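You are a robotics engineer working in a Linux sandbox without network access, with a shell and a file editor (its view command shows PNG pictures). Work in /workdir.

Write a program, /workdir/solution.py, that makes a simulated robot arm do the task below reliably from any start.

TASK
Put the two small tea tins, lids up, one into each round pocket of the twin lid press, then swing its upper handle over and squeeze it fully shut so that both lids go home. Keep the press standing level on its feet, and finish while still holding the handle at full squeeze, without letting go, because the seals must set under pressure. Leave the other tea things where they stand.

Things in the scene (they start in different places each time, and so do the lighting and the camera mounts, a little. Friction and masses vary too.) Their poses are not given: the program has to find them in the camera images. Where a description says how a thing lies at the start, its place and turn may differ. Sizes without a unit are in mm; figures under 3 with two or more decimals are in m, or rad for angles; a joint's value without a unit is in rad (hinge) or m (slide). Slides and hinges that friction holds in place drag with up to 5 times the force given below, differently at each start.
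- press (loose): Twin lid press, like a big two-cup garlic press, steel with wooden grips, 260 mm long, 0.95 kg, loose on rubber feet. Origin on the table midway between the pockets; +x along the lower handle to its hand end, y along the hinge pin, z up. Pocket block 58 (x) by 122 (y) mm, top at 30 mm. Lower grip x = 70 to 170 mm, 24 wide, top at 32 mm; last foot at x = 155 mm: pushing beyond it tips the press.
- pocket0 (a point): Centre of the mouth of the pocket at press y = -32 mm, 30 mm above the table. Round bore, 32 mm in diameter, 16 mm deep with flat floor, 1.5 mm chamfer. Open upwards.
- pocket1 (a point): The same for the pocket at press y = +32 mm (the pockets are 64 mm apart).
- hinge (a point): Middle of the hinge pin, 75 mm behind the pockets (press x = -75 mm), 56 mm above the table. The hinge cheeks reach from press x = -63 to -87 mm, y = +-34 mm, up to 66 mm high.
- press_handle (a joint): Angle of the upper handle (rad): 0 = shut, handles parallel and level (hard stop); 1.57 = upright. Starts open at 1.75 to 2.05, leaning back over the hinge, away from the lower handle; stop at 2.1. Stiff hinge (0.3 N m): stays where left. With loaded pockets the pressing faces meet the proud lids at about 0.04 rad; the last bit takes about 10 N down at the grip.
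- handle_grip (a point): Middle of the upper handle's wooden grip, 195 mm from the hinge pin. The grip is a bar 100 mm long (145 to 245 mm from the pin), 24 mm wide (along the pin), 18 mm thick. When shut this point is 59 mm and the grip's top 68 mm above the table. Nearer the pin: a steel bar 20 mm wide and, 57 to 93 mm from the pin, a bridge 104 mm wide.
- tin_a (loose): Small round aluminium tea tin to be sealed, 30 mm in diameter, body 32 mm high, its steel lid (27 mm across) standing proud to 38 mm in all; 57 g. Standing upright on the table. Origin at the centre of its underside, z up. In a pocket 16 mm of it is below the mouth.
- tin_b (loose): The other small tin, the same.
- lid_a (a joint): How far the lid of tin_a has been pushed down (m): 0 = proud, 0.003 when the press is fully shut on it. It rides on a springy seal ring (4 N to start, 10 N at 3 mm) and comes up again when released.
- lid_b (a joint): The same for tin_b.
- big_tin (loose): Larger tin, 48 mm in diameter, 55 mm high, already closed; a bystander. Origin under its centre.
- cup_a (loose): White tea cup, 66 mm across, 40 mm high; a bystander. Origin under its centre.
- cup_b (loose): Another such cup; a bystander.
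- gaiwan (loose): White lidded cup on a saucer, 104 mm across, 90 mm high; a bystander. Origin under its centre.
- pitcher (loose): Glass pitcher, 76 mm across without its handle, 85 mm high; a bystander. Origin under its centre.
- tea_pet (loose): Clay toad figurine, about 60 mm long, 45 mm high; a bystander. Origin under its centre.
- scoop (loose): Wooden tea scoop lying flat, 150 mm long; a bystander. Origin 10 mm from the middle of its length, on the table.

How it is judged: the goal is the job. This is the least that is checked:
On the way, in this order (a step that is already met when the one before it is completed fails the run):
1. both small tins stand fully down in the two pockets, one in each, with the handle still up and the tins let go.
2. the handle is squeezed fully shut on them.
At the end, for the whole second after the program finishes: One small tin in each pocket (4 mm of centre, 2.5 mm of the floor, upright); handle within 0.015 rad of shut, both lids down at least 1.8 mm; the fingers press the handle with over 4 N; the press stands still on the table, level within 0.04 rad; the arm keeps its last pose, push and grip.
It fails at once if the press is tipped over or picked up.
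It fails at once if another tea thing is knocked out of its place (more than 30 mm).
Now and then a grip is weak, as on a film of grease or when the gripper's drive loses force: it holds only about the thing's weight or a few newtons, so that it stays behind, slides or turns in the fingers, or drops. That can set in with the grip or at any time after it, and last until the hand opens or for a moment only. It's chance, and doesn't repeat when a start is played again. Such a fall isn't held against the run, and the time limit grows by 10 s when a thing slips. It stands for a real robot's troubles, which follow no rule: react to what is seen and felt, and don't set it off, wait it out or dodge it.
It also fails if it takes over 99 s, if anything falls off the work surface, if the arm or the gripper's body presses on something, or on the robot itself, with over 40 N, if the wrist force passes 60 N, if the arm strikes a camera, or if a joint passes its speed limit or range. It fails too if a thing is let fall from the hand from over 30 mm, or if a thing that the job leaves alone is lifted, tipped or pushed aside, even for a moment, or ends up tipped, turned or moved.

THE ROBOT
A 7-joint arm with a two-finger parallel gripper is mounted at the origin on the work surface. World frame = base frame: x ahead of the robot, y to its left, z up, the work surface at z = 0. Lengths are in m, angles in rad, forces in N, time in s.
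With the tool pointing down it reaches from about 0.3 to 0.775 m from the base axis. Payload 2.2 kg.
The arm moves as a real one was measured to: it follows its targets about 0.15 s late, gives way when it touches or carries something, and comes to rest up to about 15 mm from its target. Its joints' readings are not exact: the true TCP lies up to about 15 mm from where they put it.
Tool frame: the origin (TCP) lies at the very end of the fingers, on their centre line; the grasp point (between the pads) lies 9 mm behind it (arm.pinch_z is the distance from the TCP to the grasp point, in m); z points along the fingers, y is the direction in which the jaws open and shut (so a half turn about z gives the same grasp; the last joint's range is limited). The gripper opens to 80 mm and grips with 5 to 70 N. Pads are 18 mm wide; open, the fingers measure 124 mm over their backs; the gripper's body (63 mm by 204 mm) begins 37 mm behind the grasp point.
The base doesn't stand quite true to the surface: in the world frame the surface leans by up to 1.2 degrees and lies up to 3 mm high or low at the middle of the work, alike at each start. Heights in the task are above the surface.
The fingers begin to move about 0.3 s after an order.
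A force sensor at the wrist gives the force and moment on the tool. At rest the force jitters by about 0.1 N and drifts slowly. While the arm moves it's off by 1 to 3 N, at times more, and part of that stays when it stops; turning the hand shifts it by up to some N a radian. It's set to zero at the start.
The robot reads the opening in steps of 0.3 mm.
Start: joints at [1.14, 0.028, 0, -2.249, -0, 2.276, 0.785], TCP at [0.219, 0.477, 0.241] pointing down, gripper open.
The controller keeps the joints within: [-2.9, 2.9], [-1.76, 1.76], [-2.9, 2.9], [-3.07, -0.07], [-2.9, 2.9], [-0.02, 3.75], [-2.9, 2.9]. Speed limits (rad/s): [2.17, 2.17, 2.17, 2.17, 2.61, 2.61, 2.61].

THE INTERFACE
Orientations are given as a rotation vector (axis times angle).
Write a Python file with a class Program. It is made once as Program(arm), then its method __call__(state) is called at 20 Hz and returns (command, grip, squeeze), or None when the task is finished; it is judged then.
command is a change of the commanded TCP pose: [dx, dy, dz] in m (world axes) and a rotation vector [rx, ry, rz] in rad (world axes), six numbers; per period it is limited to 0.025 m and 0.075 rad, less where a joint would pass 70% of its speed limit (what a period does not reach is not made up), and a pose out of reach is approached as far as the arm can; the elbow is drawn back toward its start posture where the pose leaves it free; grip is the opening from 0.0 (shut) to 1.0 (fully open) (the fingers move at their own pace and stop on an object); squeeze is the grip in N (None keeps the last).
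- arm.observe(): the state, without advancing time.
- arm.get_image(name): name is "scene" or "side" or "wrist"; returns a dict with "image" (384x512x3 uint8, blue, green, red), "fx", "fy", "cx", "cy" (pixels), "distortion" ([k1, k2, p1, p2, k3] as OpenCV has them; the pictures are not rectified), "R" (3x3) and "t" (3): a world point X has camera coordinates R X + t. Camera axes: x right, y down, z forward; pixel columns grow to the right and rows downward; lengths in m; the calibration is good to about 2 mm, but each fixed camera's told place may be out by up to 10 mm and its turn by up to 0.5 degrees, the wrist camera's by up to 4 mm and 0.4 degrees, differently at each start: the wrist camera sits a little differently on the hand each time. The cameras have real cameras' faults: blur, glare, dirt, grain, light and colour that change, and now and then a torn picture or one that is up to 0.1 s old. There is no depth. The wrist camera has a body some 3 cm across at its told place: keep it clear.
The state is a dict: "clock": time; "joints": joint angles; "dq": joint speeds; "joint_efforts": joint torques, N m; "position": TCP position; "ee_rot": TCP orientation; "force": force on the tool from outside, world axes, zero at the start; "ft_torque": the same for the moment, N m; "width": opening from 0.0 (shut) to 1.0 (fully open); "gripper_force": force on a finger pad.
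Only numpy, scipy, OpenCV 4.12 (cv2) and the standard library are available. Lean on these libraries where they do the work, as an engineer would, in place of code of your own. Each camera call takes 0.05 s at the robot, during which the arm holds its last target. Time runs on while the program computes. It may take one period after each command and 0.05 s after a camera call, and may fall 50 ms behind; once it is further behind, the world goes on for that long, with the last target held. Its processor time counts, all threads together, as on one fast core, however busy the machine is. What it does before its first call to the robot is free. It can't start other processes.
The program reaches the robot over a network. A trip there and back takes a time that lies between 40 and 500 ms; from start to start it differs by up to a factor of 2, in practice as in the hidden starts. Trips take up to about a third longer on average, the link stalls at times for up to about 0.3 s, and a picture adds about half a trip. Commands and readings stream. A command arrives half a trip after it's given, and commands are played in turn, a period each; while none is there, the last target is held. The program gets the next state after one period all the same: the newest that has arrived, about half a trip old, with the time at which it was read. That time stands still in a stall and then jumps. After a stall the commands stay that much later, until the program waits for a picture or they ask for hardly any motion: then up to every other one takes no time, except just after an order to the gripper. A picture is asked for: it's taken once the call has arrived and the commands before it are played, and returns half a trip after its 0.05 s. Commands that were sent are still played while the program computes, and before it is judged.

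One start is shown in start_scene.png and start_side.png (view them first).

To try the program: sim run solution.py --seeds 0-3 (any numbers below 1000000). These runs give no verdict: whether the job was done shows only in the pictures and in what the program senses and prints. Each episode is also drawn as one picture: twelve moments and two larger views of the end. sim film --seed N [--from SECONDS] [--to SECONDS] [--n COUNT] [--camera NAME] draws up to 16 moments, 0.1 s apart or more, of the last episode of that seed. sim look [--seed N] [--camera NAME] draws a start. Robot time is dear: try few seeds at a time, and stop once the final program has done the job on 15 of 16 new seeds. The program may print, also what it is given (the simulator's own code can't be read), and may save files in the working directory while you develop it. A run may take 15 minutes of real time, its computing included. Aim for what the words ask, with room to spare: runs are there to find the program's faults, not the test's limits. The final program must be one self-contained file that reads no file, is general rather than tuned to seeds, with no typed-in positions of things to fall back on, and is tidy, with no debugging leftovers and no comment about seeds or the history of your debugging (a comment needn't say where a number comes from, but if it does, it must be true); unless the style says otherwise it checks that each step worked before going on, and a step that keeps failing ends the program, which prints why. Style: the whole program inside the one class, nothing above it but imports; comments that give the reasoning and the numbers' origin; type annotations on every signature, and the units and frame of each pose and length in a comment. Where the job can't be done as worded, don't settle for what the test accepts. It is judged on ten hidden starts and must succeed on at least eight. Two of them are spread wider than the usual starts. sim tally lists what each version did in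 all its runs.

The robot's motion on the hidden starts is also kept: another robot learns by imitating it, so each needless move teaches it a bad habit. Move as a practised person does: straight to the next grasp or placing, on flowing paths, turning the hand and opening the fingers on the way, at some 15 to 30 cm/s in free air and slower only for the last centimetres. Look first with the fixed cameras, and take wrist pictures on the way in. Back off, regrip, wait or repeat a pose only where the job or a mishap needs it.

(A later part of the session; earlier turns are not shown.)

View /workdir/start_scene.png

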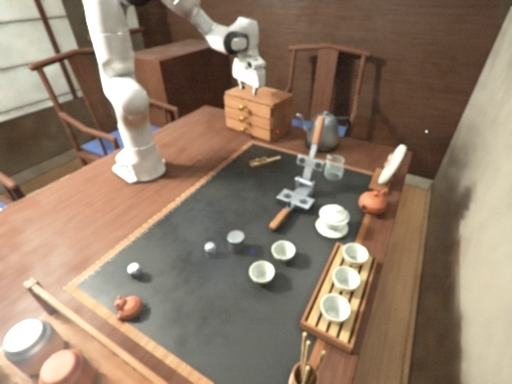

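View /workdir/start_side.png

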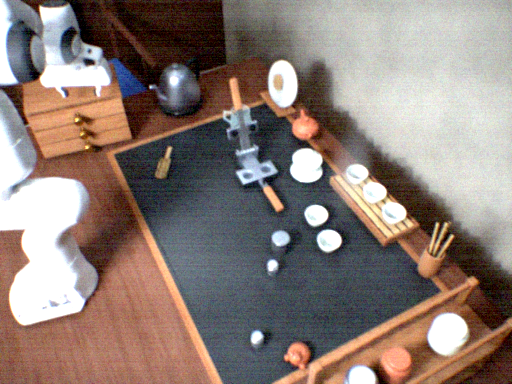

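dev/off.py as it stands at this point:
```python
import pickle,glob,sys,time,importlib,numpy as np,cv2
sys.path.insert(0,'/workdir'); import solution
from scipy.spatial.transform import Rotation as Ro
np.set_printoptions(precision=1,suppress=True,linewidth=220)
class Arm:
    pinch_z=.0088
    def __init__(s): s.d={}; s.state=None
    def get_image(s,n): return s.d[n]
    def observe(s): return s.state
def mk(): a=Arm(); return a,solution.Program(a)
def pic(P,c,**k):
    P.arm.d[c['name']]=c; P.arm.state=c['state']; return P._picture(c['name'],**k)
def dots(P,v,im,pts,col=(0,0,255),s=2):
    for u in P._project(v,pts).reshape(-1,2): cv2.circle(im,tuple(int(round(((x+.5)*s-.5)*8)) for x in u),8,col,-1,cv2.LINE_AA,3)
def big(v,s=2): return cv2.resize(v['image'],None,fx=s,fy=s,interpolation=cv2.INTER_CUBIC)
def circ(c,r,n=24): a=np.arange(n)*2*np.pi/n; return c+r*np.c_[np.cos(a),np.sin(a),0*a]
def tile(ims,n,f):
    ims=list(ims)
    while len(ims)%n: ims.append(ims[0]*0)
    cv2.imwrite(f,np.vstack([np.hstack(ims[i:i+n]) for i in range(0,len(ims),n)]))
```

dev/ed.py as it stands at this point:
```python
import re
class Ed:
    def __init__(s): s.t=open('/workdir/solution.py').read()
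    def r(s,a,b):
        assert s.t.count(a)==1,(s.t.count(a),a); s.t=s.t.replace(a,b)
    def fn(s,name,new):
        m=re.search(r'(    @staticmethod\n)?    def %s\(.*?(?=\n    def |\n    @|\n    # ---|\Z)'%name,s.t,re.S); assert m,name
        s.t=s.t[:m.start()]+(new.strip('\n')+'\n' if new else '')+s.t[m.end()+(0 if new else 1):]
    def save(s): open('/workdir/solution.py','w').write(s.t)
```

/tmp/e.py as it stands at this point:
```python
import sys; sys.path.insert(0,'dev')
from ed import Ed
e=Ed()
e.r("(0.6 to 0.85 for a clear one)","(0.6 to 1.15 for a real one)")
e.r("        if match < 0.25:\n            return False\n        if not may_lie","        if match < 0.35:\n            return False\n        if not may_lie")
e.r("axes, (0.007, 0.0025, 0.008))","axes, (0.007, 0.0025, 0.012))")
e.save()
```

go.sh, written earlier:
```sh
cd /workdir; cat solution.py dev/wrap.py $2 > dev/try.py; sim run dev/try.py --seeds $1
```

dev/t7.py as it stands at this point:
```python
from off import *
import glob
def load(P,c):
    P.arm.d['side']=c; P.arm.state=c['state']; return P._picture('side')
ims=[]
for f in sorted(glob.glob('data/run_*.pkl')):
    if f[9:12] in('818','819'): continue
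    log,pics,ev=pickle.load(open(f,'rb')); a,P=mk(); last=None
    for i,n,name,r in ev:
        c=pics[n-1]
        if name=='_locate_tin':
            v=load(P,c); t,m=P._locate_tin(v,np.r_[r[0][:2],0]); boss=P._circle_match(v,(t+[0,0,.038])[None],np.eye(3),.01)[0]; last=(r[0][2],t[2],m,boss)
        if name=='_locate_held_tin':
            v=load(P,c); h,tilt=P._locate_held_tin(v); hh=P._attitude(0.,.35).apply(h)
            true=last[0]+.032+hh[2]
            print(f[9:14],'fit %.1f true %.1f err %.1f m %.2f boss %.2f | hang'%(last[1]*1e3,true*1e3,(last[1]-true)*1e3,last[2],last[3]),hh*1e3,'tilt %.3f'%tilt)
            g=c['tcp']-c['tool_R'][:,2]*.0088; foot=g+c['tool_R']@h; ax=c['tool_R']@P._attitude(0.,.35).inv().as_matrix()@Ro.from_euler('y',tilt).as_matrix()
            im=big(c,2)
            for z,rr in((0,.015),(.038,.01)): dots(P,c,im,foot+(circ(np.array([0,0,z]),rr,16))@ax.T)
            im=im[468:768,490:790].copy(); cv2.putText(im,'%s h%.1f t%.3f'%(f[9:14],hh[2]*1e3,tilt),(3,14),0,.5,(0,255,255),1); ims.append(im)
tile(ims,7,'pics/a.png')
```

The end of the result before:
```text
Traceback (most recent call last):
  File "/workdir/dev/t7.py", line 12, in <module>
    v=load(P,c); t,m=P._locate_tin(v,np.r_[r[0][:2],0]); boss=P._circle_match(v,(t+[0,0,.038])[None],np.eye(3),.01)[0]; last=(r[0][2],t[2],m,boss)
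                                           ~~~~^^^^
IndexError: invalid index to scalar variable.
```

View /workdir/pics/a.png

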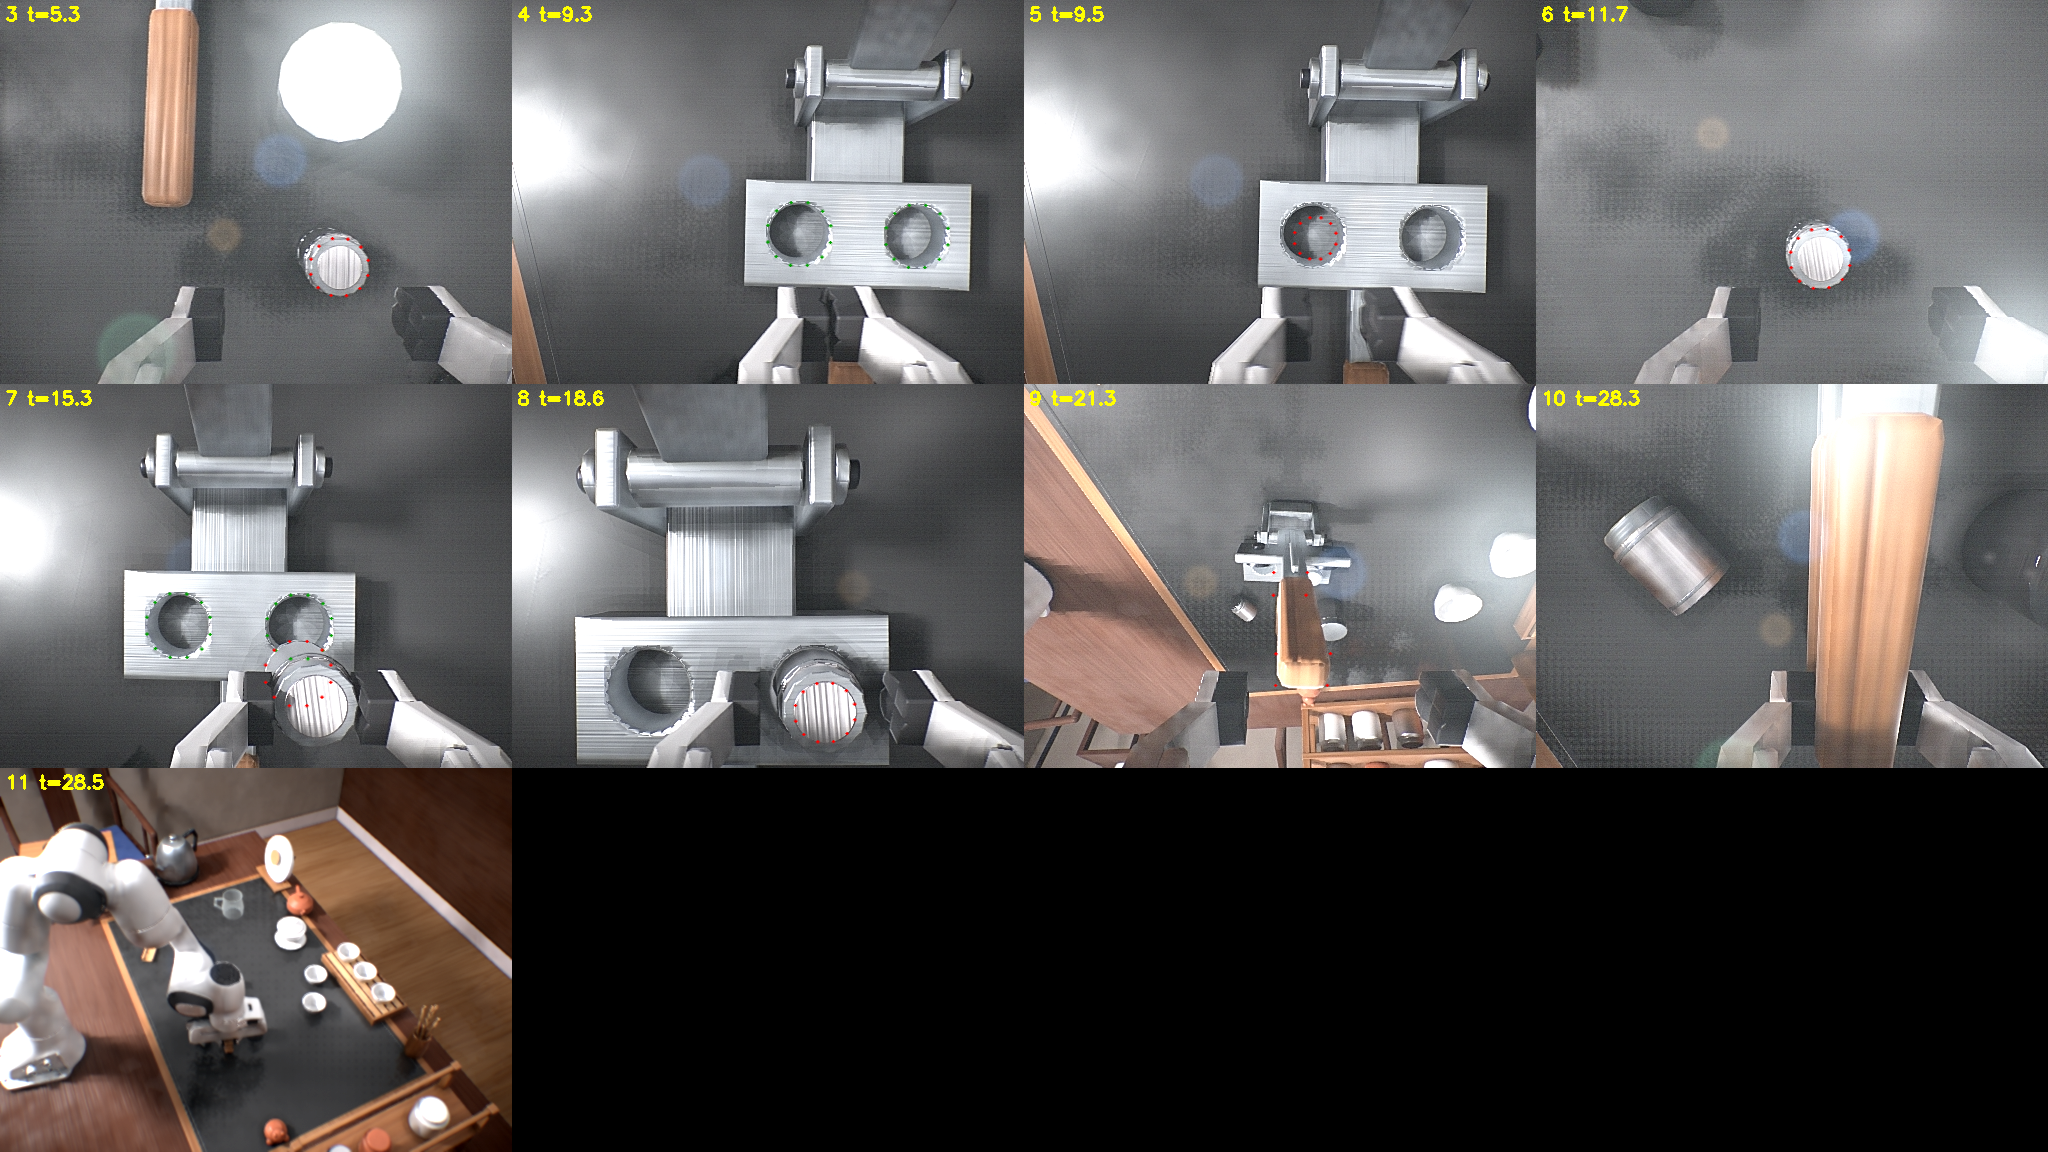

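```bash
cd /workdir; sed -i "s/        if name=='_locate_tin':/        if name=='_locate_tin':\n            r=r if isinstance(r,tuple) else (r,)/" dev/t7.py; python3 dev/t7.py
```

View /workdir/pics/a.png

```text
12571 fit -0.3 true 4.9 err -5.2 m 1.09 boss 0.35 | hang [ -0.8  -0.3 -26.8] tilt 0.035
12571 fit 6.3 true 11.1 err -4.8 m 0.90 boss 0.13 | hang [ -1.3  -0.2 -27.5] tilt 0.050
12574 fit 4.8 true 6.3 err -1.5 m 0.60 boss 0.00 | hang [ -0.9  -1.1 -30.2] tilt 0.005
12574 fit 4.8 true 6.7 err -1.9 m 0.60 boss 0.00 | hang [ -2.1  -1.  -29.8] tilt 0.040
12574 fit 7.2 true 10.0 err -2.8 m 0.60 boss 0.00 | hang [ -1.4  -1.  -29.8] tilt 0.020
1311. fit 2.4 true 0.0 err 2.4 m 0.88 boss 0.09 | hang [-13.6  -0.4 -43.7] tilt 0.235
1311. fit 4.8 true 3.8 err 1.0 m 0.94 boss 0.23 | hang [ -1.8  -0.8 -34.5] tilt 0.025
1312. fit 6.6 true 2.6 err 4.0 m 0.88 boss 0.26 | hang [ -2.   -0.9 -36.3] tilt 0.020
1313. fit 1.5 true 1.3 err 0.2 m 0.90 boss 0.16 | hang [ -5.   -0.1 -41.8] tilt 0.035
16824 fit 5.1 true 6.1 err -1.0 m 0.77 boss 0.12 | hang [ -0.1  -0.7 -29.8] tilt 0.035
16824 fit 5.7 true 7.3 err -1.6 m 0.86 boss 0.17 | hang [ -1.3  -0.  -30.1] tilt 0.030
16825 fit 4.5 true 5.0 err -0.5 m 0.59 boss -0.00 | hang [ -0.2  -1.2 -30.9] tilt 0.010
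16825 fit 8.4 true 7.3 err 1.1 m 0.60 boss 0.00 | hang [ -2.1  -0.9 -33.4] tilt 0.030
16828 fit 2.7 true 4.4 err -1.7 m 0.89 boss 0.19 | hang [ -0.9  -0.7 -29.1] tilt -0.005
16828 fit 3.6 true 4.8 err -1.2 m 1.02 boss 0.33 | hang [ -0.5  -1.  -30.5] tilt 0.025
16828 fit 3.6 true 4.8 err -1.2 m 1.02 boss 0.33 | hang [ -0.7  -1.  -30.5] tilt 0.030
16828 fit 3.6 true 4.8 err -1.2 m 1.02 boss 0.33 | hang [ -0.7  -1.1 -30.5] tilt 0.030
16828 fit 3.6 true 4.8 err -1.2 m 1.02 boss 0.33 | hang [ -0.5  -1.1 -30.5] tilt 0.025
16832 fit 4.5 true 6.4 err -1.9 m 0.93 boss 0.17 | hang [ -0.3  -1.2 -30.1] tilt 0.045
16832 fit 4.5 true 4.4 err 0.1 m 0.92 boss 0.30 | hang [ -0.7  -1.  -32.4] tilt 0.020
21546 fit 3.6 true 2.9 err 0.7 m 0.94 boss 0.43 | hang [ -0.3  -0.5 -32.4] tilt 0.020
28810 fit 3.6 true 6.4 err -2.8 m 1.06 boss 0.38 | hang [ -0.9  -1.2 -31.6] tilt 0.015
28810 fit 5.1 true 2.5 err 2.6 m 0.92 boss 0.19 | hang [ -2.1  -0.9 -33.4] tilt 0.020
28811 fit 3.6 true 4.8 err -1.2 m 0.96 boss 0.21 | hang [ -0.8  -0.2 -30.5] tilt 0.030
28811 fit 6.3 true 5.5 err 0.8 m 0.88 boss 0.23 | hang [ -1.9  -0.2 -33.1] tilt 0.030
28813 fit 2.4 true 3.7 err -1.3 m 1.15 boss 0.46 | hang [ -1.   -0.9 -31.6] tilt 0.025
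28813 fit 4.8 true -8.1 err 12.9 m 0.84 boss 0.23 | hang [  0.  -0. -32.] tilt 0.000
28814 fit 2.4 true 2.2 err 0.2 m 0.98 boss 0.26 | hang [ -1.9  -0.5 -33.1] tilt 0.020
28814 fit 3.9 true -0.3 err 4.2 m 0.79 boss 0.05 | hang [ -3.   -1.1 -23.6] tilt 0.020
4613. fit 6.0 true 5.0 err 1.0 m 0.87 boss 0.02 | hang [ -1.   -0.8 -32.7] tilt 0.025
4613. fit 6.3 true 5.4 err 0.9 m 0.80 boss 0.02 | hang [ -1.4  -0.5 -33.8] tilt 0.030
4614. fit 5.4 true 4.8 err 0.6 m 0.84 boss 0.03 | hang [ -3.5  -0.6 -32.3] tilt -0.035
4614. fit 3.6 true 2.0 err 1.6 m 1.16 boss 0.37 | hang [ -1.2  -1.2 -34.2] tilt 0.015
4615. fit 2.4 true -0.9 err 3.3 m 0.78 boss 0.02 | hang [ -1.6  -0.6 -35.3] tilt 0.010
4615. fit 8.7 true 5.2 err 3.5 m 0.61 boss 0.05 | hang [ -2.7   0.1 -36.1] tilt 0.030
```

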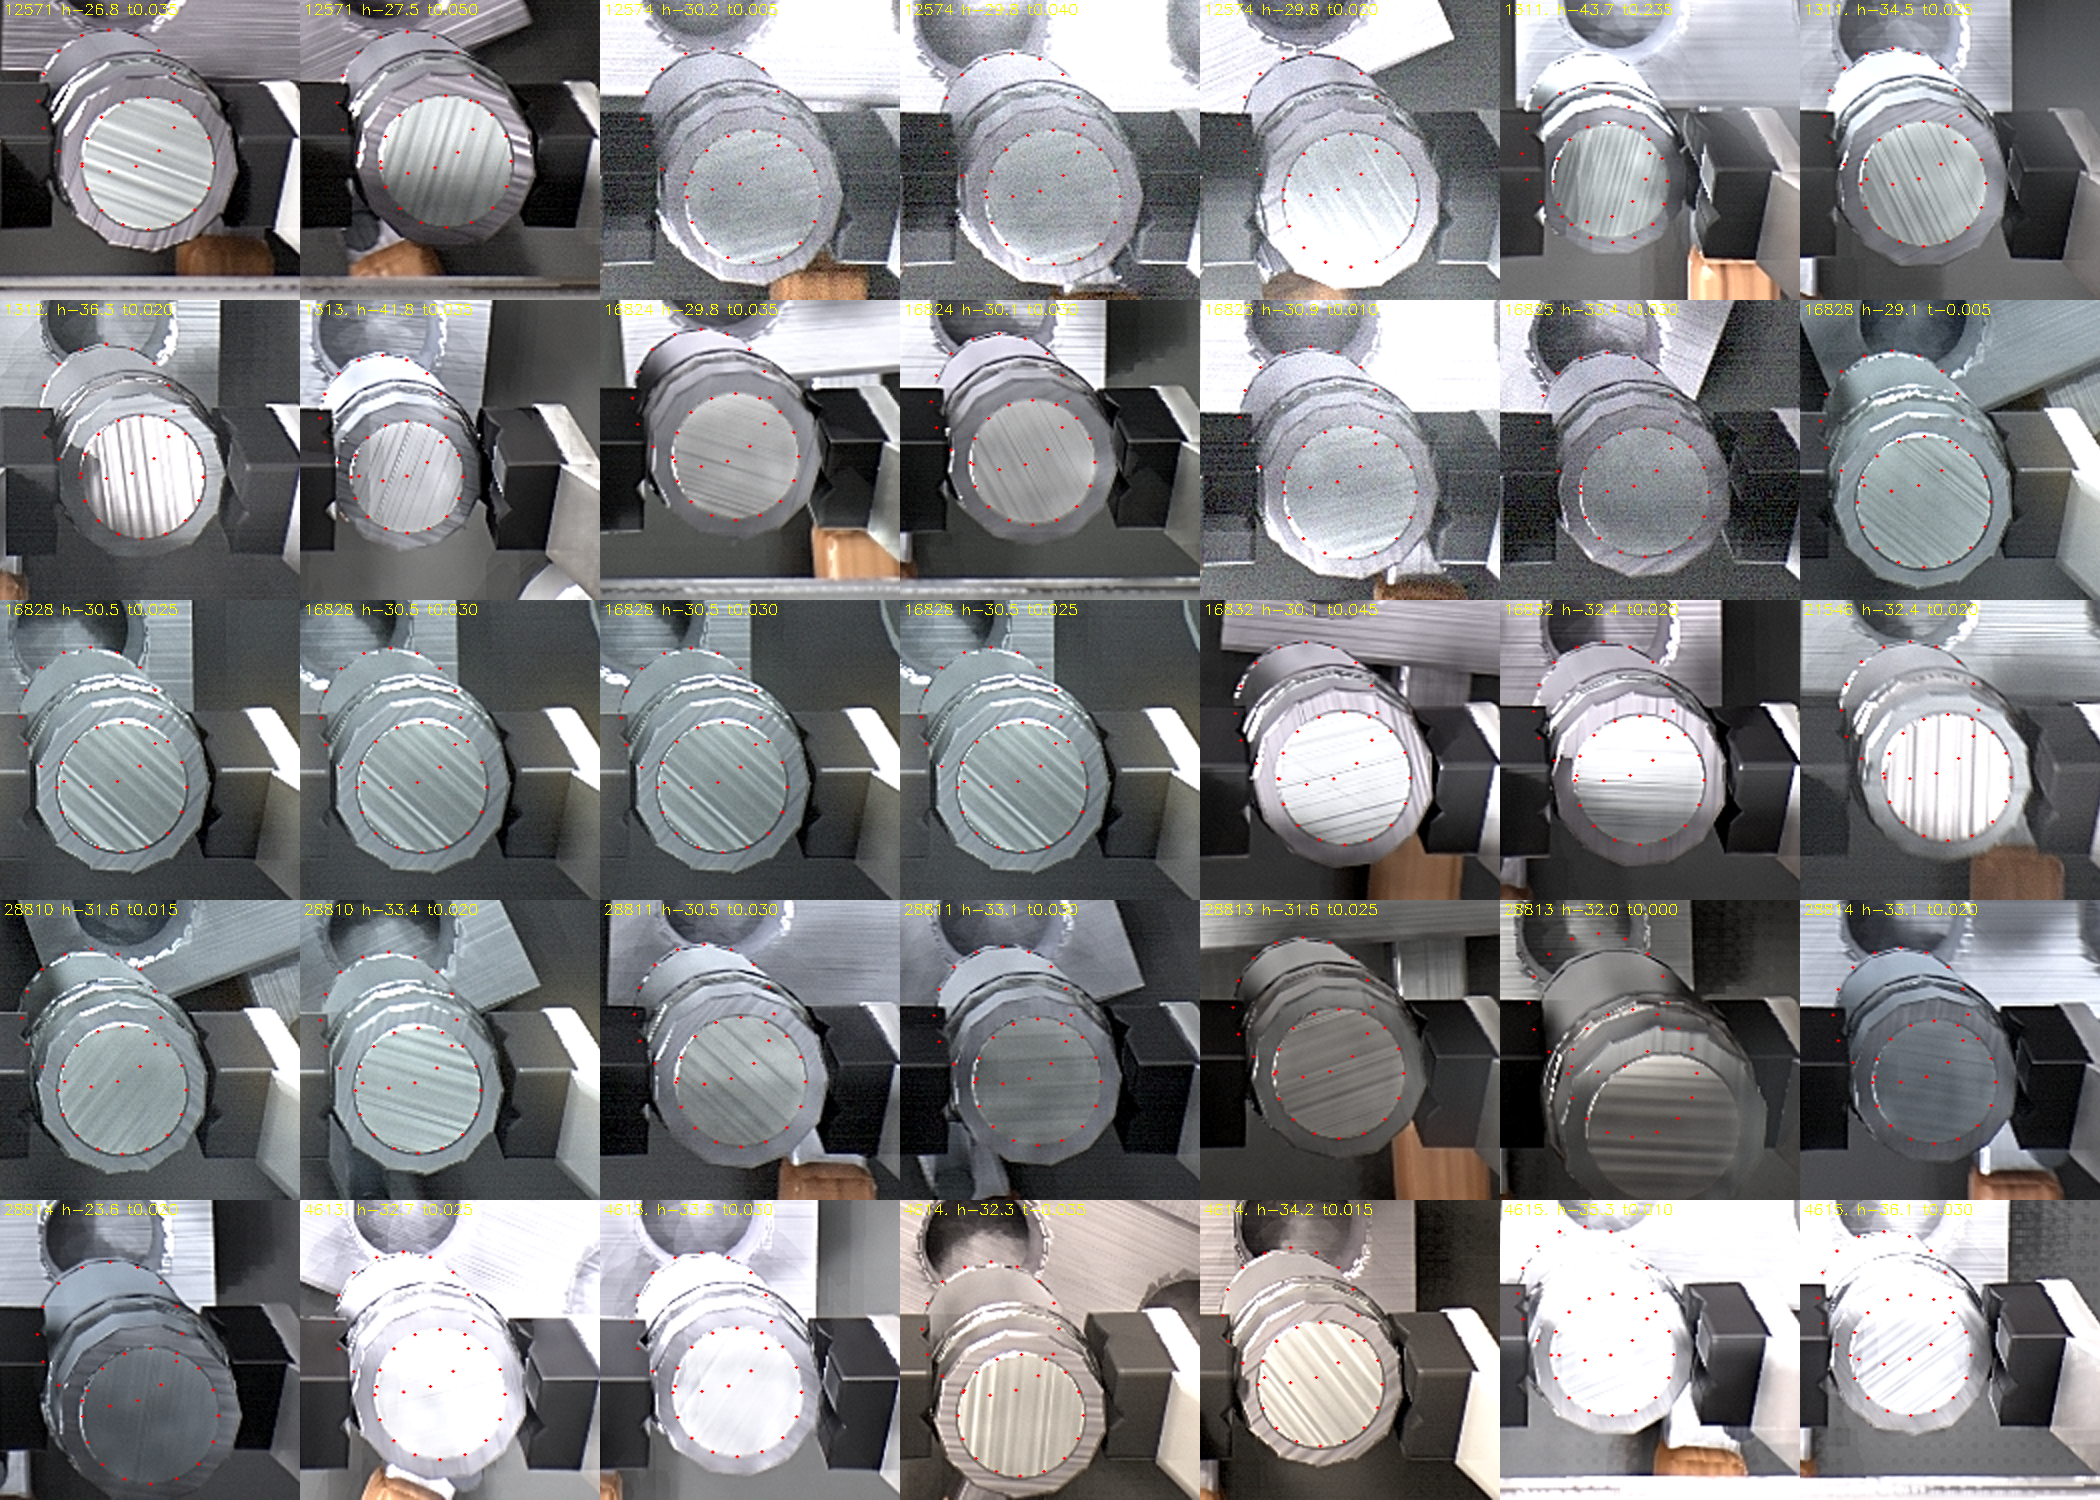

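```bash
cd /workdir; cat > dev/t8.py <<'E'
from off import *
import glob
def load(P,c):
    P.arm.d['side']=c; P.arm.state=c['state']; return P._picture('side')
def feats(P,v,side):
    p=P._pocket(side); I=np.eye(3)
    g=p+P._lattice(*[np.arange(-.002,.0021,.0005)]*2,[-.002])
    tw=v['eye']-p; near=np.arctan2(tw[1],tw[0])
    floor=P._circle_match(v,g,I,.016,(near+np.pi,1.3))
    mouth=P._circle_match(v,g+[0,0,.0145],I,.016)
    mouthfar=P._circle_match(v,g+[0,0,.0145],I,.016,(near+np.pi,1.3))
    k=(floor+mouth).argmax()
    P.pose[3]=P.press[3]+np.pi
    lid,m=P._locate_seated_tin(v,side)
    return 'floor %.2f mouth %.2f far %.2f sum %.2f | seated %.2f boss %.2f'%(floor[k],mouth[k],mouthfar[k],(floor+mouth)[k],m,P._circle_match(v,lid[None],I,.01)[0])
out=[]
for f in sorted(glob.glob('data/run_*.pkl')):
    if f[9:12] in('818','819'): continue
    log,pics,ev=pickle.load(open(f,'rb')); a,P=mk(); done=0
    for i,n,name,r in ev:
        c=pics[n-1]
        if name=='_locate_block':
            P.press=r[0] if isinstance(r,tuple) else r; v=load(P,c)
            out.append('%s %s %s'%('B loaded' if done else 'A empty ',f[9:14],feats(P,v,-1 if done else 1)))
            if f[9:13] in('1312','1313') : out.append('C empty  %s %s'%(f[9:14],feats(P,v,-1)))
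        if name in('_locate_seated_tin','_is_seated'):
            if f[9:13] in('1312','1313') and not done and c['state']['clock']<10: continue
            v=load(P,c); side=np.sign(Ro.from_euler('z',-P.press[3]).apply(c['tcp']-P.press[:3])[1]); out.append('D close  %s %s'%(f[9:14],feats(P,v,side))); done=1
print('\n'.join(sorted(out)))
E
python3 dev/t8.py
```

```text
Traceback (most recent call last):
  File "/workdir/dev/t8.py", line 24, in <module>
    out.append('%s %s %s'%('B loaded' if done else 'A empty ',f[9:14],feats(P,v,-1 if done else 1)))
                                                                      ~~~~~^^^^^^^^^^^^^^^^^^^^^^^
  File "/workdir/dev/t8.py", line 6, in feats
    p=P._pocket(side); I=np.eye(3)
  File "/workdir/solution.py", line 453, in _pocket
    return self._on_press([0.0, side * self.POCKET_Y, self.BLOCK_TOP - self.POCKET_DEPTH], press)
           ~~~~~~~~~~~~~~^^^^^^^^^^^^^^^^^^^^^^^^^^^^^^^^^^^^^^^^^^^^^^^^^^^^^^^^^^^^^^^^^^^^^^^^
  File "/workdir/solution.py", line 445, in _on_press
    return self._placed((self.press if press is None else press)[None], np.array([point]))[0, 0]
                        ~~~~~~~~~~~~~~~~~~~~~~~~~~~~~~~~~~~~~~~~^^^^^^
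TypeError: 'bool' object is not subscriptable
```

```bash
cd /workdir; sed -i "s/P.press=r\[0\] if isinstance(r,tuple) else r; v/P.press=r[0] if isinstance(r,tuple) else pics[n]['press']; v/" dev/t8.py; python3 dev/t8.py
```

```text
A empty  12571 floor 0.27 mouth 0.28 far 0.15 sum 0.55 | seated 0.00 boss 0.12
A empty  12574 floor 0.28 mouth 0.23 far 0.28 sum 0.50 | seated 0.00 boss 0.03
A empty  12574 floor 0.32 mouth 0.21 far 0.25 sum 0.54 | seated 0.00 boss 0.04
A empty  1311. floor 0.44 mouth 0.27 far 0.10 sum 0.71 | seated 0.05 boss -0.00
A empty  1312. floor 0.09 mouth 0.30 far 0.20 sum 0.39 | seated 0.31 boss 0.07
A empty  1312. floor 0.32 mouth 0.30 far 0.20 sum 0.62 | seated 0.12 boss -0.07
A empty  1313. floor 0.04 mouth 0.33 far 0.17 sum 0.36 | seated 0.33 boss 0.08
A empty  1313. floor 0.33 mouth 0.33 far 0.29 sum 0.66 | seated 0.00 boss 0.00
A empty  16824 floor 0.30 mouth 0.33 far 0.21 sum 0.63 | seated 0.04 boss -0.04
A empty  16825 floor 0.28 mouth 0.22 far 0.20 sum 0.50 | seated 0.06 boss 0.01
A empty  16828 floor 0.34 mouth 0.27 far 0.22 sum 0.61 | seated 0.00 boss 0.07
A empty  16832 floor 0.19 mouth 0.34 far 0.18 sum 0.53 | seated 0.00 boss -0.03
A empty  21546 floor 0.24 mouth 0.32 far 0.20 sum 0.56 | seated 0.00 boss -0.02
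A empty  28810 floor 0.31 mouth 0.30 far 0.25 sum 0.61 | seated 0.00 boss 0.06
A empty  28811 floor 0.32 mouth 0.20 far 0.12 sum 0.52 | seated 0.10 boss 0.11
A empty  28813 floor 0.22 mouth 0.22 far 0.16 sum 0.44 | seated 0.00 boss 0.09
A empty  28814 floor 0.38 mouth 0.27 far 0.31 sum 0.65 | seated 0.00 boss -0.03
A empty  4613. floor 0.29 mouth 0.04 far 0.02 sum 0.33 | seated 0.11 boss 0.10
A empty  4614. floor 0.15 mouth 0.05 far -0.04 sum 0.20 | seated 0.00 boss 0.01
A empty  4614. floor 0.19 mouth 0.09 far -0.02 sum 0.28 | seated 0.00 boss 0.03
A empty  4615. floor 0.47 mouth 0.23 far 0.00 sum 0.70 | seated 0.00 boss 0.00
B loaded 12571 floor 0.02 mouth 0.21 far 0.05 sum 0.23 | seated 0.60 boss 0.44
B loaded 12574 floor -0.02 mouth 0.20 far 0.06 sum 0.18 | seated 0.00 boss 0.18
B loaded 1311. floor -0.00 mouth 0.23 far 0.05 sum 0.22 | seated 0.34 boss 0.16
B loaded 16824 floor 0.01 mouth 0.24 far 0.10 sum 0.25 | seated 0.00 boss 0.19
B loaded 16825 floor 0.03 mouth 0.22 far 0.03 sum 0.25 | seated 0.00 boss 0.16
B loaded 16828 floor -0.01 mouth 0.22 far 0.16 sum 0.21 | seated 0.74 boss 0.46
B loaded 16828 floor -0.03 mouth 0.22 far 0.14 sum 0.19 | seated 0.77 boss 0.47
B loaded 16828 floor 0.01 mouth 0.25 far 0.20 sum 0.26 | seated 0.77 boss 0.48
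B loaded 16828 floor 0.06 mouth 0.18 far 0.18 sum 0.25 | seated 0.74 boss 0.45
B loaded 16832 floor -0.00 mouth 0.23 far 0.11 sum 0.23 | seated 0.55 boss 0.31
B loaded 28810 floor -0.03 mouth 0.17 far 0.07 sum 0.14 | seated 0.64 boss 0.43
B loaded 28811 floor 0.11 mouth 0.23 far 0.10 sum 0.35 | seated 0.45 boss 0.21
B loaded 28813 floor -0.01 mouth 0.20 far 0.03 sum 0.18 | seated 0.00 boss 0.25
B loaded 28814 floor 0.00 mouth 0.24 far 0.08 sum 0.24 | seated 0.00 boss 0.22
B loaded 4613. floor -0.01 mouth 0.25 far 0.03 sum 0.24 | seated 0.20 boss 0.00
B loaded 4614. floor 0.03 mouth 0.30 far 0.24 sum 0.33 | seated 0.63 boss 0.38
B loaded 4615. floor 0.01 mouth 0.19 far 0.00 sum 0.20 | seated 0.14 boss 0.00
C empty  1312. floor 0.21 mouth 0.40 far 0.32 sum 0.61 | seated 0.40 boss 0.08
C empty  1312. floor 0.44 mouth 0.32 far 0.17 sum 0.76 | seated 0.00 boss 0.11
C empty  1313. floor 0.46 mouth 0.36 far 0.26 sum 0.82 | seated 0.45 boss 0.14
C empty  1313. floor 0.59 mouth 0.41 far 0.24 sum 1.00 | seated 0.42 boss 0.11
D close  12571 floor 0.05 mouth 0.23 far 0.07 sum 0.28 | seated 0.62 boss 0.39
D close  12571 floor 0.09 mouth 0.24 far 0.15 sum 0.33 | seated 0.84 boss 0.52
D close  12574 floor -0.01 mouth 0.19 far 0.02 sum 0.17 | seated 0.33 boss 0.16
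D close  12574 floor -0.01 mouth 0.22 far 0.03 sum 0.21 | seated 0.47 boss 0.26
D close  1311. floor -0.09 mouth 0.24 far -0.03 sum 0.14 | seated 0.67 boss 0.41
D close  1311. floor 0.12 mouth 0.29 far 0.23 sum 0.41 | seated 0.65 boss 0.36
D close  1312. floor -0.13 mouth 0.18 far 0.01 sum 0.05 | seated 0.57 boss 0.36
D close  1313. floor -0.01 mouth 0.29 far 0.09 sum 0.27 | seated 0.71 boss 0.47
D close  16824 floor -0.01 mouth 0.25 far 0.09 sum 0.25 | seated 0.75 boss 0.43
D close  16824 floor -0.05 mouth 0.21 far 0.02 sum 0.16 | seated 0.68 boss 0.43
D close  16825 floor 0.01 mouth 0.19 far 0.09 sum 0.20 | seated 0.50 boss 0.30
D close  16825 floor 0.04 mouth 0.19 far 0.01 sum 0.23 | seated 0.42 boss 0.24
D close  16828 floor -0.05 mouth 0.22 far -0.02 sum 0.17 | seated 0.63 boss 0.38
D close  16832 floor 0.07 mouth 0.29 far 0.14 sum 0.35 | seated 0.72 boss 0.44
D close  16832 floor 0.09 mouth 0.22 far 0.03 sum 0.31 | seated 0.58 boss 0.35
D close  28810 floor -0.02 mouth 0.18 far 0.03 sum 0.16 | seated 0.75 boss 0.44
D close  28810 floor 0.00 mouth 0.24 far 0.06 sum 0.25 | seated 0.67 boss 0.41
D close  28811 floor -0.02 mouth 0.22 far 0.04 sum 0.20 | seated 0.37 boss 0.15
D close  28811 floor -0.06 mouth 0.22 far -0.03 sum 0.16 | seated 0.50 boss 0.24
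D close  28813 floor -0.03 mouth 0.10 far 0.04 sum 0.07 | seated 0.45 boss 0.25
D close  28813 floor 0.02 mouth 0.25 far 0.08 sum 0.26 | seated 0.53 boss 0.27
D close  28814 floor -0.05 mouth 0.22 far 0.02 sum 0.17 | seated 0.50 boss 0.23
D close  28814 floor 0.03 mouth 0.21 far 0.03 sum 0.24 | seated 0.48 boss 0.19
D close  4613. floor -0.01 mouth 0.24 far -0.02 sum 0.22 | seated 0.44 boss 0.26
D close  4613. floor -0.05 mouth 0.28 far -0.02 sum 0.23 | seated 0.67 boss 0.47
D close  4614. floor -0.15 mouth 0.18 far -0.07 sum 0.03 | seated 0.75 boss 0.46
D close  4614. floor -0.17 mouth 0.17 far -0.02 sum 0.01 | seated 0.78 boss 0.48
D close  4615. floor 0.03 mouth 0.27 far 0.10 sum 0.29 | seated 0.44 boss 0.20
D close  4615. floor 0.10 mouth 0.26 far 0.09 sum 0.37 | seated 0.67 boss 0.44
```

```bash
cd /workdir; cat > /tmp/e.py <<'E'
import sys; sys.path.insert(0,'dev')
from ed import Ed
e=Ed()
e.fn('_locate_seated_tin','''
    def _locate_seated_tin(self, view: View, side: float) -> tuple[np.ndarray, float]:
        """The lid of a tin that stands in a pocket, and its match; that is 0 if the floor's edge is in sight."""
        floor = self._pocket(side) - 0.002 * self.UP  # the block's fit comes out about 2 mm high
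        floors = floor + self._lattice(*[np.linspace(-0.002, 0.002, 9)] * 2, [0.0])
        sight = floor - view["eye"]
        edge = self._circle_match(view, floors, np.eye(3), self.BORE_RADIUS, (np.arctan2(sight[1], sight[0]), 1.3))
        mouth = self._circle_match(view, floors + 0.0145 * self.UP, np.eye(3), self.BORE_RADIUS)  # under the chamfer
        axes = Rotation.from_euler("z", self.pose[3]).as_matrix()
        lid, match = self._fit_top(view, floor + self.TIN_HEIGHT * self.UP, axes, (0.003, 0.003, 0.004))
        return lid, match * (edge[np.argmax(edge + mouth)] < 0.22)  # about 0.45 if empty, up to 0.12 if not
''')
e.r("POCKET_Y, POCKET_DEPTH = 0.032, 0.016","POCKET_Y, POCKET_DEPTH, BORE_RADIUS = 0.032, 0.016, 0.016")
e.r("0.35)[1] > 0.27\n","0.35)[1] > 0.1  # glare weakens it\n")
e.r("HOLD_HEIGHT = 0.032  # m, grasp point over a tin's underside: the pads' corners stay 4 mm off the block","HOLD_HEIGHT = 0.031  # m, grasp point over a tin's underside: the pads' corners stay 3 mm off the block")
e.r('''            if match > 0.5 and tin[2] > (seen + self.shift)[2] + 0.013:  # the 30 mm foot looks like a nearer lid
                raise self.Failure("a fallen tin stands on its lid")
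''','')
e.r('''        """The place of the tin that stands within 4 cm of `guess`, and its match (0.6 to 1.15 for a real one)."""''','''        """The place of the tin on the table within 4 cm of `guess`, and its match (0.5 to 1.15 for a real one)."""''')
e.r('''self._lid_map(view, guess[2] + self.TIN_HEIGHT, area, 0.021), area, 3, 11)
        fits = [self._fit_outline(view, np.r_[spot, guess[2]]) for''','''self._lid_map(view, self.TIN_HEIGHT, area, 0.021), area, 3, 11)
        fits = [self._fit_outline(view, np.r_[spot, 0.0]) for''')
e.r("where glare hides that, the height of the guess.","where glare hides that, the height at which the arm finds the table: 3 mm, give or take 3 mm.")
e.r("((tins[:, 2] - tin[2] - 0.002) / 0.04) ** 2","((tins[:, 2] - 0.003) / 0.035) ** 2")
e.r("The lid fixes the tin's top, the near arc of its foot the turn.","The lid fixes the tin's top, the near arcs of its foot and band the turn.")
e.r('''            fit = self._circle_match(view, feet + 0.001 * frames[:, :, 2], frames, self.TIN_RADIUS, (0.45, 1.1))
            best = np.argmax(fit - 0.4 * np.abs(tilts))
''','''            fit = sum(self._circle_match(view, feet + height * frames[:, :, 2], frames, self.TIN_RADIUS, (0.45, 1.1))
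                      for height in (0.001, self.BAND_HEIGHT))
            best = np.argmax(fit - np.abs(tilts))
''')
e.r("axes, (0.007, 0.0025, 0.012))","axes, (0.007, 0.0025, 0.014))")
# handle
e.r("np.clip(self._handle_polar(left)[0] + 0.1, 0.04, 2.1))  # a pad's width behind the fingers","np.clip(self._handle_polar(left)[0], 0.02, 2.1))")
e.r('''            return np.tanh(step / 0.4).mean(1) - 0.03 * (guesses[:, 2] / 0.005) ** 2
''','''            return np.tanh(step / 0.4).mean(1) - 0.03 * (guesses[:, 2] / 0.005) ** 2 + 10 * np.minimum(guesses[:, 0], 0.0)
''')
e.r("angle + np.arange(-0.2, 0.201, 0.025)","angle + np.arange(-0.25, 0.251, 0.025)")
e.r("is off along the pin and away from it.","is off along the pin and away from it. None is past the stop.")
e.r("if angle > 0.025:","if angle > 0.06:")
e.r("# at the stop this reads -0.07 to 0","# at the stop this reads -0.07 to 0.02")
e.save()
E
python3 /tmp/e.py; python3 dev/t7.py | cut -c1-120; python3 dev/t8.py | awk '{print $1,$2,$3,$14}' | tr '\n' ';'
```

```bash
cd /workdir; bash dev/go.sh 9,10,12 dev/drop.py
```

```text
12571 fit 0.3 true 4.7 err -4.4 m 1.09 boss 0.34 | hang [ -0.3  -0.4 -27. ] tilt 0.020
12571 fit 6.3 true 11.3 err -5.0 m 0.90 boss 0.13 | hang [ -1.1  -0.1 -27.3] tilt 0.045
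12574 fit 4.8 true 6.6 err -1.8 m 0.60 boss 0.00 | hang [ -0.8  -1.1 -29.9] tilt 0.005
12574 fit 4.8 true 6.6 err -1.8 m 0.60 boss 0.00 | hang [ -2.   -1.1 -29.9] tilt 0.035
12574 fit 6.9 true 9.9 err -3.0 m 0.60 boss 0.00 | hang [ -1.4  -1.1 -29.9] tilt 0.020
1311. fit 3.0 true -0.0 err 3.0 m 0.88 boss 0.09 | hang [-13.7  -0.5 -43.7] tilt 0.235
1311. fit 5.4 true 3.7 err 1.7 m 0.94 boss 0.23 | hang [ -1.7  -0.8 -34.6] tilt 0.020
1312. fit 6.6 true 2.5 err 4.1 m 0.88 boss 0.26 | hang [ -1.8  -1.  -36.4] tilt 0.015
1313. fit 1.8 true 0.8 err 1.0 m 0.90 boss 0.16 | hang [ -4.8  -0.1 -42.3] tilt 0.025
16824 fit 5.1 true 6.0 err -0.9 m 0.78 boss 0.12 | hang [ -0.1  -0.7 -29.9] tilt 0.035
16824 fit 5.7 true 7.5 err -1.8 m 0.86 boss 0.17 | hang [ -1.4   0.  -29.9] tilt 0.035
16825 fit 4.5 true 4.9 err -0.4 m 0.59 boss -0.00 | hang [ -0.2  -1.2 -31. ] tilt 0.010
16825 fit 8.4 true 7.2 err 1.2 m 0.60 boss 0.00 | hang [ -2.1  -0.8 -33.5] tilt 0.030
16828 fit 3.0 true 4.3 err -1.3 m 0.89 boss 0.18 | hang [ -0.9  -0.7 -29.2] tilt -0.005
16828 fit 3.6 true 4.7 err -1.1 m 1.02 boss 0.33 | hang [ -0.5  -1.  -30.6] tilt 0.025
16828 fit 3.6 true 4.7 err -1.1 m 1.02 boss 0.33 | hang [ -0.6  -1.  -30.6] tilt 0.025
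16828 fit 3.6 true 4.7 err -1.1 m 1.02 boss 0.33 | hang [ -0.6  -1.  -30.6] tilt 0.025
16828 fit 3.6 true 4.7 err -1.1 m 1.02 boss 0.33 | hang [ -0.5  -1.  -30.6] tilt 0.025
16832 fit 4.5 true 6.3 err -1.8 m 0.93 boss 0.17 | hang [ -0.2  -1.3 -30.2] tilt 0.040
16832 fit 4.8 true 4.4 err 0.4 m 0.92 boss 0.30 | hang [ -0.6  -1.  -32.4] tilt 0.015
21546 fit 3.6 true 2.9 err 0.7 m 0.94 boss 0.43 | hang [ -0.3  -0.4 -32.4] tilt 0.020
28810 fit 3.6 true 6.3 err -2.7 m 1.06 boss 0.38 | hang [ -0.7  -1.3 -31.7] tilt 0.010
28810 fit 5.1 true 2.7 err 2.4 m 0.92 boss 0.19 | hang [ -2.   -0.9 -33.2] tilt 0.020
28811 fit 3.6 true 4.7 err -1.1 m 0.96 boss 0.21 | hang [ -0.7  -0.2 -30.6] tilt 0.025
28811 fit 6.3 true 5.4 err 0.9 m 0.88 boss 0.23 | hang [ -1.6  -0.2 -33.2] tilt 0.020
28813 fit 2.7 true 3.6 err -0.9 m 1.15 boss 0.46 | hang [ -0.9  -1.  -31.7] tilt 0.020
28813 fit 4.8 true -7.1 err 11.9 m 0.84 boss 0.23 | hang [ -0.   0. -31.] tilt 0.000
28814 fit 2.7 true 2.1 err 0.6 m 0.98 boss 0.25 | hang [ -2.   -0.5 -33.2] tilt 0.020
28814 fit 3.9 true -0.4 err 4.3 m 0.79 boss 0.05 | hang [ -3.   -1.1 -23.7] tilt 0.020
4613. fit 6.0 true 4.9 err 1.1 m 0.87 boss 0.02 | hang [ -0.9  -0.9 -32.8] tilt 0.020
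4613. fit 6.3 true 5.3 err 1.0 m 0.80 boss 0.02 | hang [ -1.4  -0.5 -33.9] tilt 0.030
4614. fit 5.4 true 4.6 err 0.8 m 0.85 boss 0.03 | hang [ -4.8  -0.7 -32.5] tilt 0.000
4614. fit 3.9 true 2.3 err 1.6 m 1.16 boss 0.37 | hang [ -1.1  -1.2 -33.9] tilt 0.015
4615. fit 2.7 true -1.0 err 3.7 m 0.78 boss 0.02 | hang [ -1.3  -0.6 -35.4] tilt 0.000
4615. fit 8.1 true 5.1 err 3.0 m 0.62 boss 0.05 | hang [ -2.3   0.1 -36.2] tilt 0.020
A empty 12571 0.00;A empty 12574 0.00;A empty 12574 0.00;A empty 1311. 0.00;A empty 1312. 0.31;A empty 1312. 0.00;A empty 1313. 0.33;A empty 1313. 0.00;A empty 16824 0.00;A empty 16825 0.00;A empty 16828 0.00;A empty 16832 0.11;A empty 21546 0.00;A empty 28810 0.00;A empty 28811 0.00;A empty 28813 0.22;A empty 28814 0.00;A empty 4613. 0.00;A empty 4614. 0.07;A empty 4614. 0.08;A empty 4615. 0.00;B loaded 12571 0.60;B loaded 12574 0.34;B loaded 1311. 0.34;B loaded 16824 0.38;B loaded 16825 0.36;B loaded 16828 0.74;B loaded 16828 0.77;B loaded 16828 0.77;B loaded 16828 0.74;B loaded 16832 0.55;B loaded 28810 0.64;B loaded 28811 0.45;B loaded 28813 0.43;B loaded 28814 0.35;B loaded 4613. 0.20;B loaded 4614. 0.63;B loaded 4615. 0.14;C empty 1312. 0.40;C empty 1312. 0.00;C empty 1313. 0.00;C empty 1313. 0.00;D close 12571 0.62;D close 12571 0.84;D close 12574 0.33;D close 12574 0.47;D close 1311. 0.67;D close 1311. 0.65;D close 1312. 0.57;D close 1313. 0.71;D close 16824 0.75;D close 16824 0.68;D close 16825 0.50;D close 16825 0.42;D close 16828 0.63;D close 16832 0.72;D close 16832 0.58;D close 28810 0.75;D close 28810 0.67;D close 28811 0.37;D close 28811 0.50;D close 28813 0.45;D close 28813 0.53;D close 28814 0.50;D close 28814 0.48;D close 4613. 0.44;D close 4613. 0.67;D close 4614. 0.75;D close 4614. 0.78;D close 4615. 0.44;D close 4615. 0.67;
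```

```text
seed 9: ran (21.99 s, 0.75 s of it while the program computed)
  peaks (forces smoothed over 0.04 s; joint_speed as a share of its limit): {'wrist_N': 16.43, 'joint_speed': 0.38}
  printed:
    0.6 _survey (([ 480. -250.    0.] [ 537.5 -340.     0. ]) 1.990) 
    log 9132
    5.3 _locate_tin ([ 492.1 -263.8    4.2] 0.923) 
    6.8 _pick True 
    drop at 17
    The tin slipped or is not seated; looking for it.
    9.3 _locate_block ([ 464.1  -52.8    3.8 4437.4] 0.725) 
    9.5 _locate_seated_tin ([432.2 -42.4  53.8] 0.000) [ -1.4 -33.5  -2. ]
    9.7 _locate_seated_tin ([432.2 -42.4  53.8] 0.000) [ -1.4 -33.5  -2. ]
    9.9 _locate_seated_tin ([432.2 -42.4  53.8] 0.000) [ -1.4 -33.5  -2. ]
    9.9 _is_loaded False 
    11.3 _search ([240. -95.   0.] [ 475. -280.    0.]) 
    13.4 _locate_tin ([ 247.5 -100.3    2.7] 0.374) 
    13.6 _locate_tin ([ 247.8 -109.5    0.6] 0.257) 
    13.8 _locate_tin ([ 248.6 -100.6    1.8] 0.381) 
    13.8 _locate_lying_tin ([ 243.5  -99.8   19.2 3089.2] 0.175) 
    13.8 _upright_match 0.154 
    15.6 _pick False 
    18.1 _locate_tin ([ 446.8 -287.4    2.4] 0.063) 
    18.4 _locate_tin ([ 456.7 -302.     3.3] 0.053) 
    18.6 _locate_tin ([ 459.  -299.8    3.9] 0.053) 
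    18.6 _locate_lying_tin ([ 457.1 -323.2   19.2 1410.4] 0.058) 
    18.6 _upright_match 0.020 
    18.6 _pick False 
    18.6 _is_loaded False 
    Stopped: a lost tin shows nowhere within the hand's reach.
seed 10: ran (19.72 s, 0.69 s of it while the program computed)
  peaks (forces smoothed over 0.04 s; joint_speed as a share of its limit): {'wrist_N': 8.0, 'joint_speed': 0.44}
  printed:
    0.4 _survey (([ 610. -285.    0.] [ 330.  -352.5    0. ]) 1.900) 
    log 9131
    5.1 _locate_tin ([ 613.5 -304.5    7.5] 0.523) 
    6.5 _pick True 
    drop at 9
    The tin slipped or is not seated; looking for it.
    8.8 _locate_block ([ 664.3  -48.6    7.5 4504. ] 0.785) 
    9.0 _locate_seated_tin ([630.3 -37.3  62.1] 0.000) [ -4.  -35.6   2.6]
    9.1 _locate_seated_tin ([632.6 -39.3  54.4] 0.000) [ -2.5 -32.9  -5.1]
    9.3 _locate_seated_tin ([632.3 -39.8  54. ] 0.000) [ -2.  -33.2  -5.5]
    9.3 _is_loaded False 
    10.5 _search ([557.5 -90.    0. ] [ 637.5 -300.     0. ]) 
    12.2 _locate_tin ([ 568.5 -108.     3.3] 0.530) 
    12.2 _locate_lying_tin ([ 570.6 -104.9   22.5 1125.7] 0.243) 
    12.2 _upright_match 0.266 
    14.1 _pick False 
    16.3 _locate_tin ([ 655.2 -315.7    3. ] 0.030) 
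    16.5 _locate_tin ([ 650. -316.    3.] 0.030) 
    16.6 _locate_tin ([ 650.9 -313.4    3. ] 0.029) 
    16.6 _locate_lying_tin ([ 618.4 -350.5   22.5 1410.4] 0.075) 
    16.6 _upright_match 0.009 
    16.6 _pick False 
    16.6 _is_loaded False 
    Stopped: a lost tin shows nowhere within the hand's reach.
seed 12: ran (31.22 s, 0.32 s of it while the program computed)
  peaks (forces smoothed over 0.04 s; joint_speed as a share of its limit): {'wrist_N': 28.9, 'joint_speed': 0.38}
  printed:
    0.5 _survey (([ 482.5 -190.     0. ] [ 532.5 -427.5    0. ]) 1.850) 
    log 9133
    5.0 _locate_tin ([ 492.6 -200.     4.5] 0.942) 
    6.5 _pick True 
    drop at 27
    The tin slipped or is not seated; looking for it.
    9.2 _locate_block ([ 613.1  131.6    5.3 4630.4] 0.780) 
    9.4 _locate_seated_tin ([579.8 136.8  60.3] 0.382) [ -2.5 -33.6   3. ]
    9.4 _is_loaded True 
    12.5 _locate_tin ([ 537.6 -443.1    7.5] 0.868) 
    13.9 _pick True 
    17.0 _locate_block ([ 613.9  132.6    5.1 4631.9] 0.685) 
    17.0 _locate_held_tin ([-13.2   0.1  29.7] 0.020) [ -2.2  -0.1 -32.4]0.821
    19.3 _insert True [ 0.5 -0.  -3. ] T2.4
    20.1 _locate_seated_tin ([646.  129.8  53.3] 0.813) [ 0.2 32.2 -3.8]
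    22.6 _locate_handle ([619.9 274.2 270.5] 0.503) polar(1.865 0.220)
    27.9 _swing True polar (0.080 0.227) F[ 2.2 -6.3  4.7] gap 23.2
    29.5 _bear_down True polar (-0.053 0.228) F[-5.3 -1.4 25.9] gap 22.9
    Both tins are in, and the handle is held at full squeeze.
seed 9 drawn, picture: /workdir/pics/film_52_9.png
seed 10 drawn, picture: /workdir/pics/film_52_10.png
seed 12 drawn, picture: /workdir/pics/film_52_12.png
3 run
```

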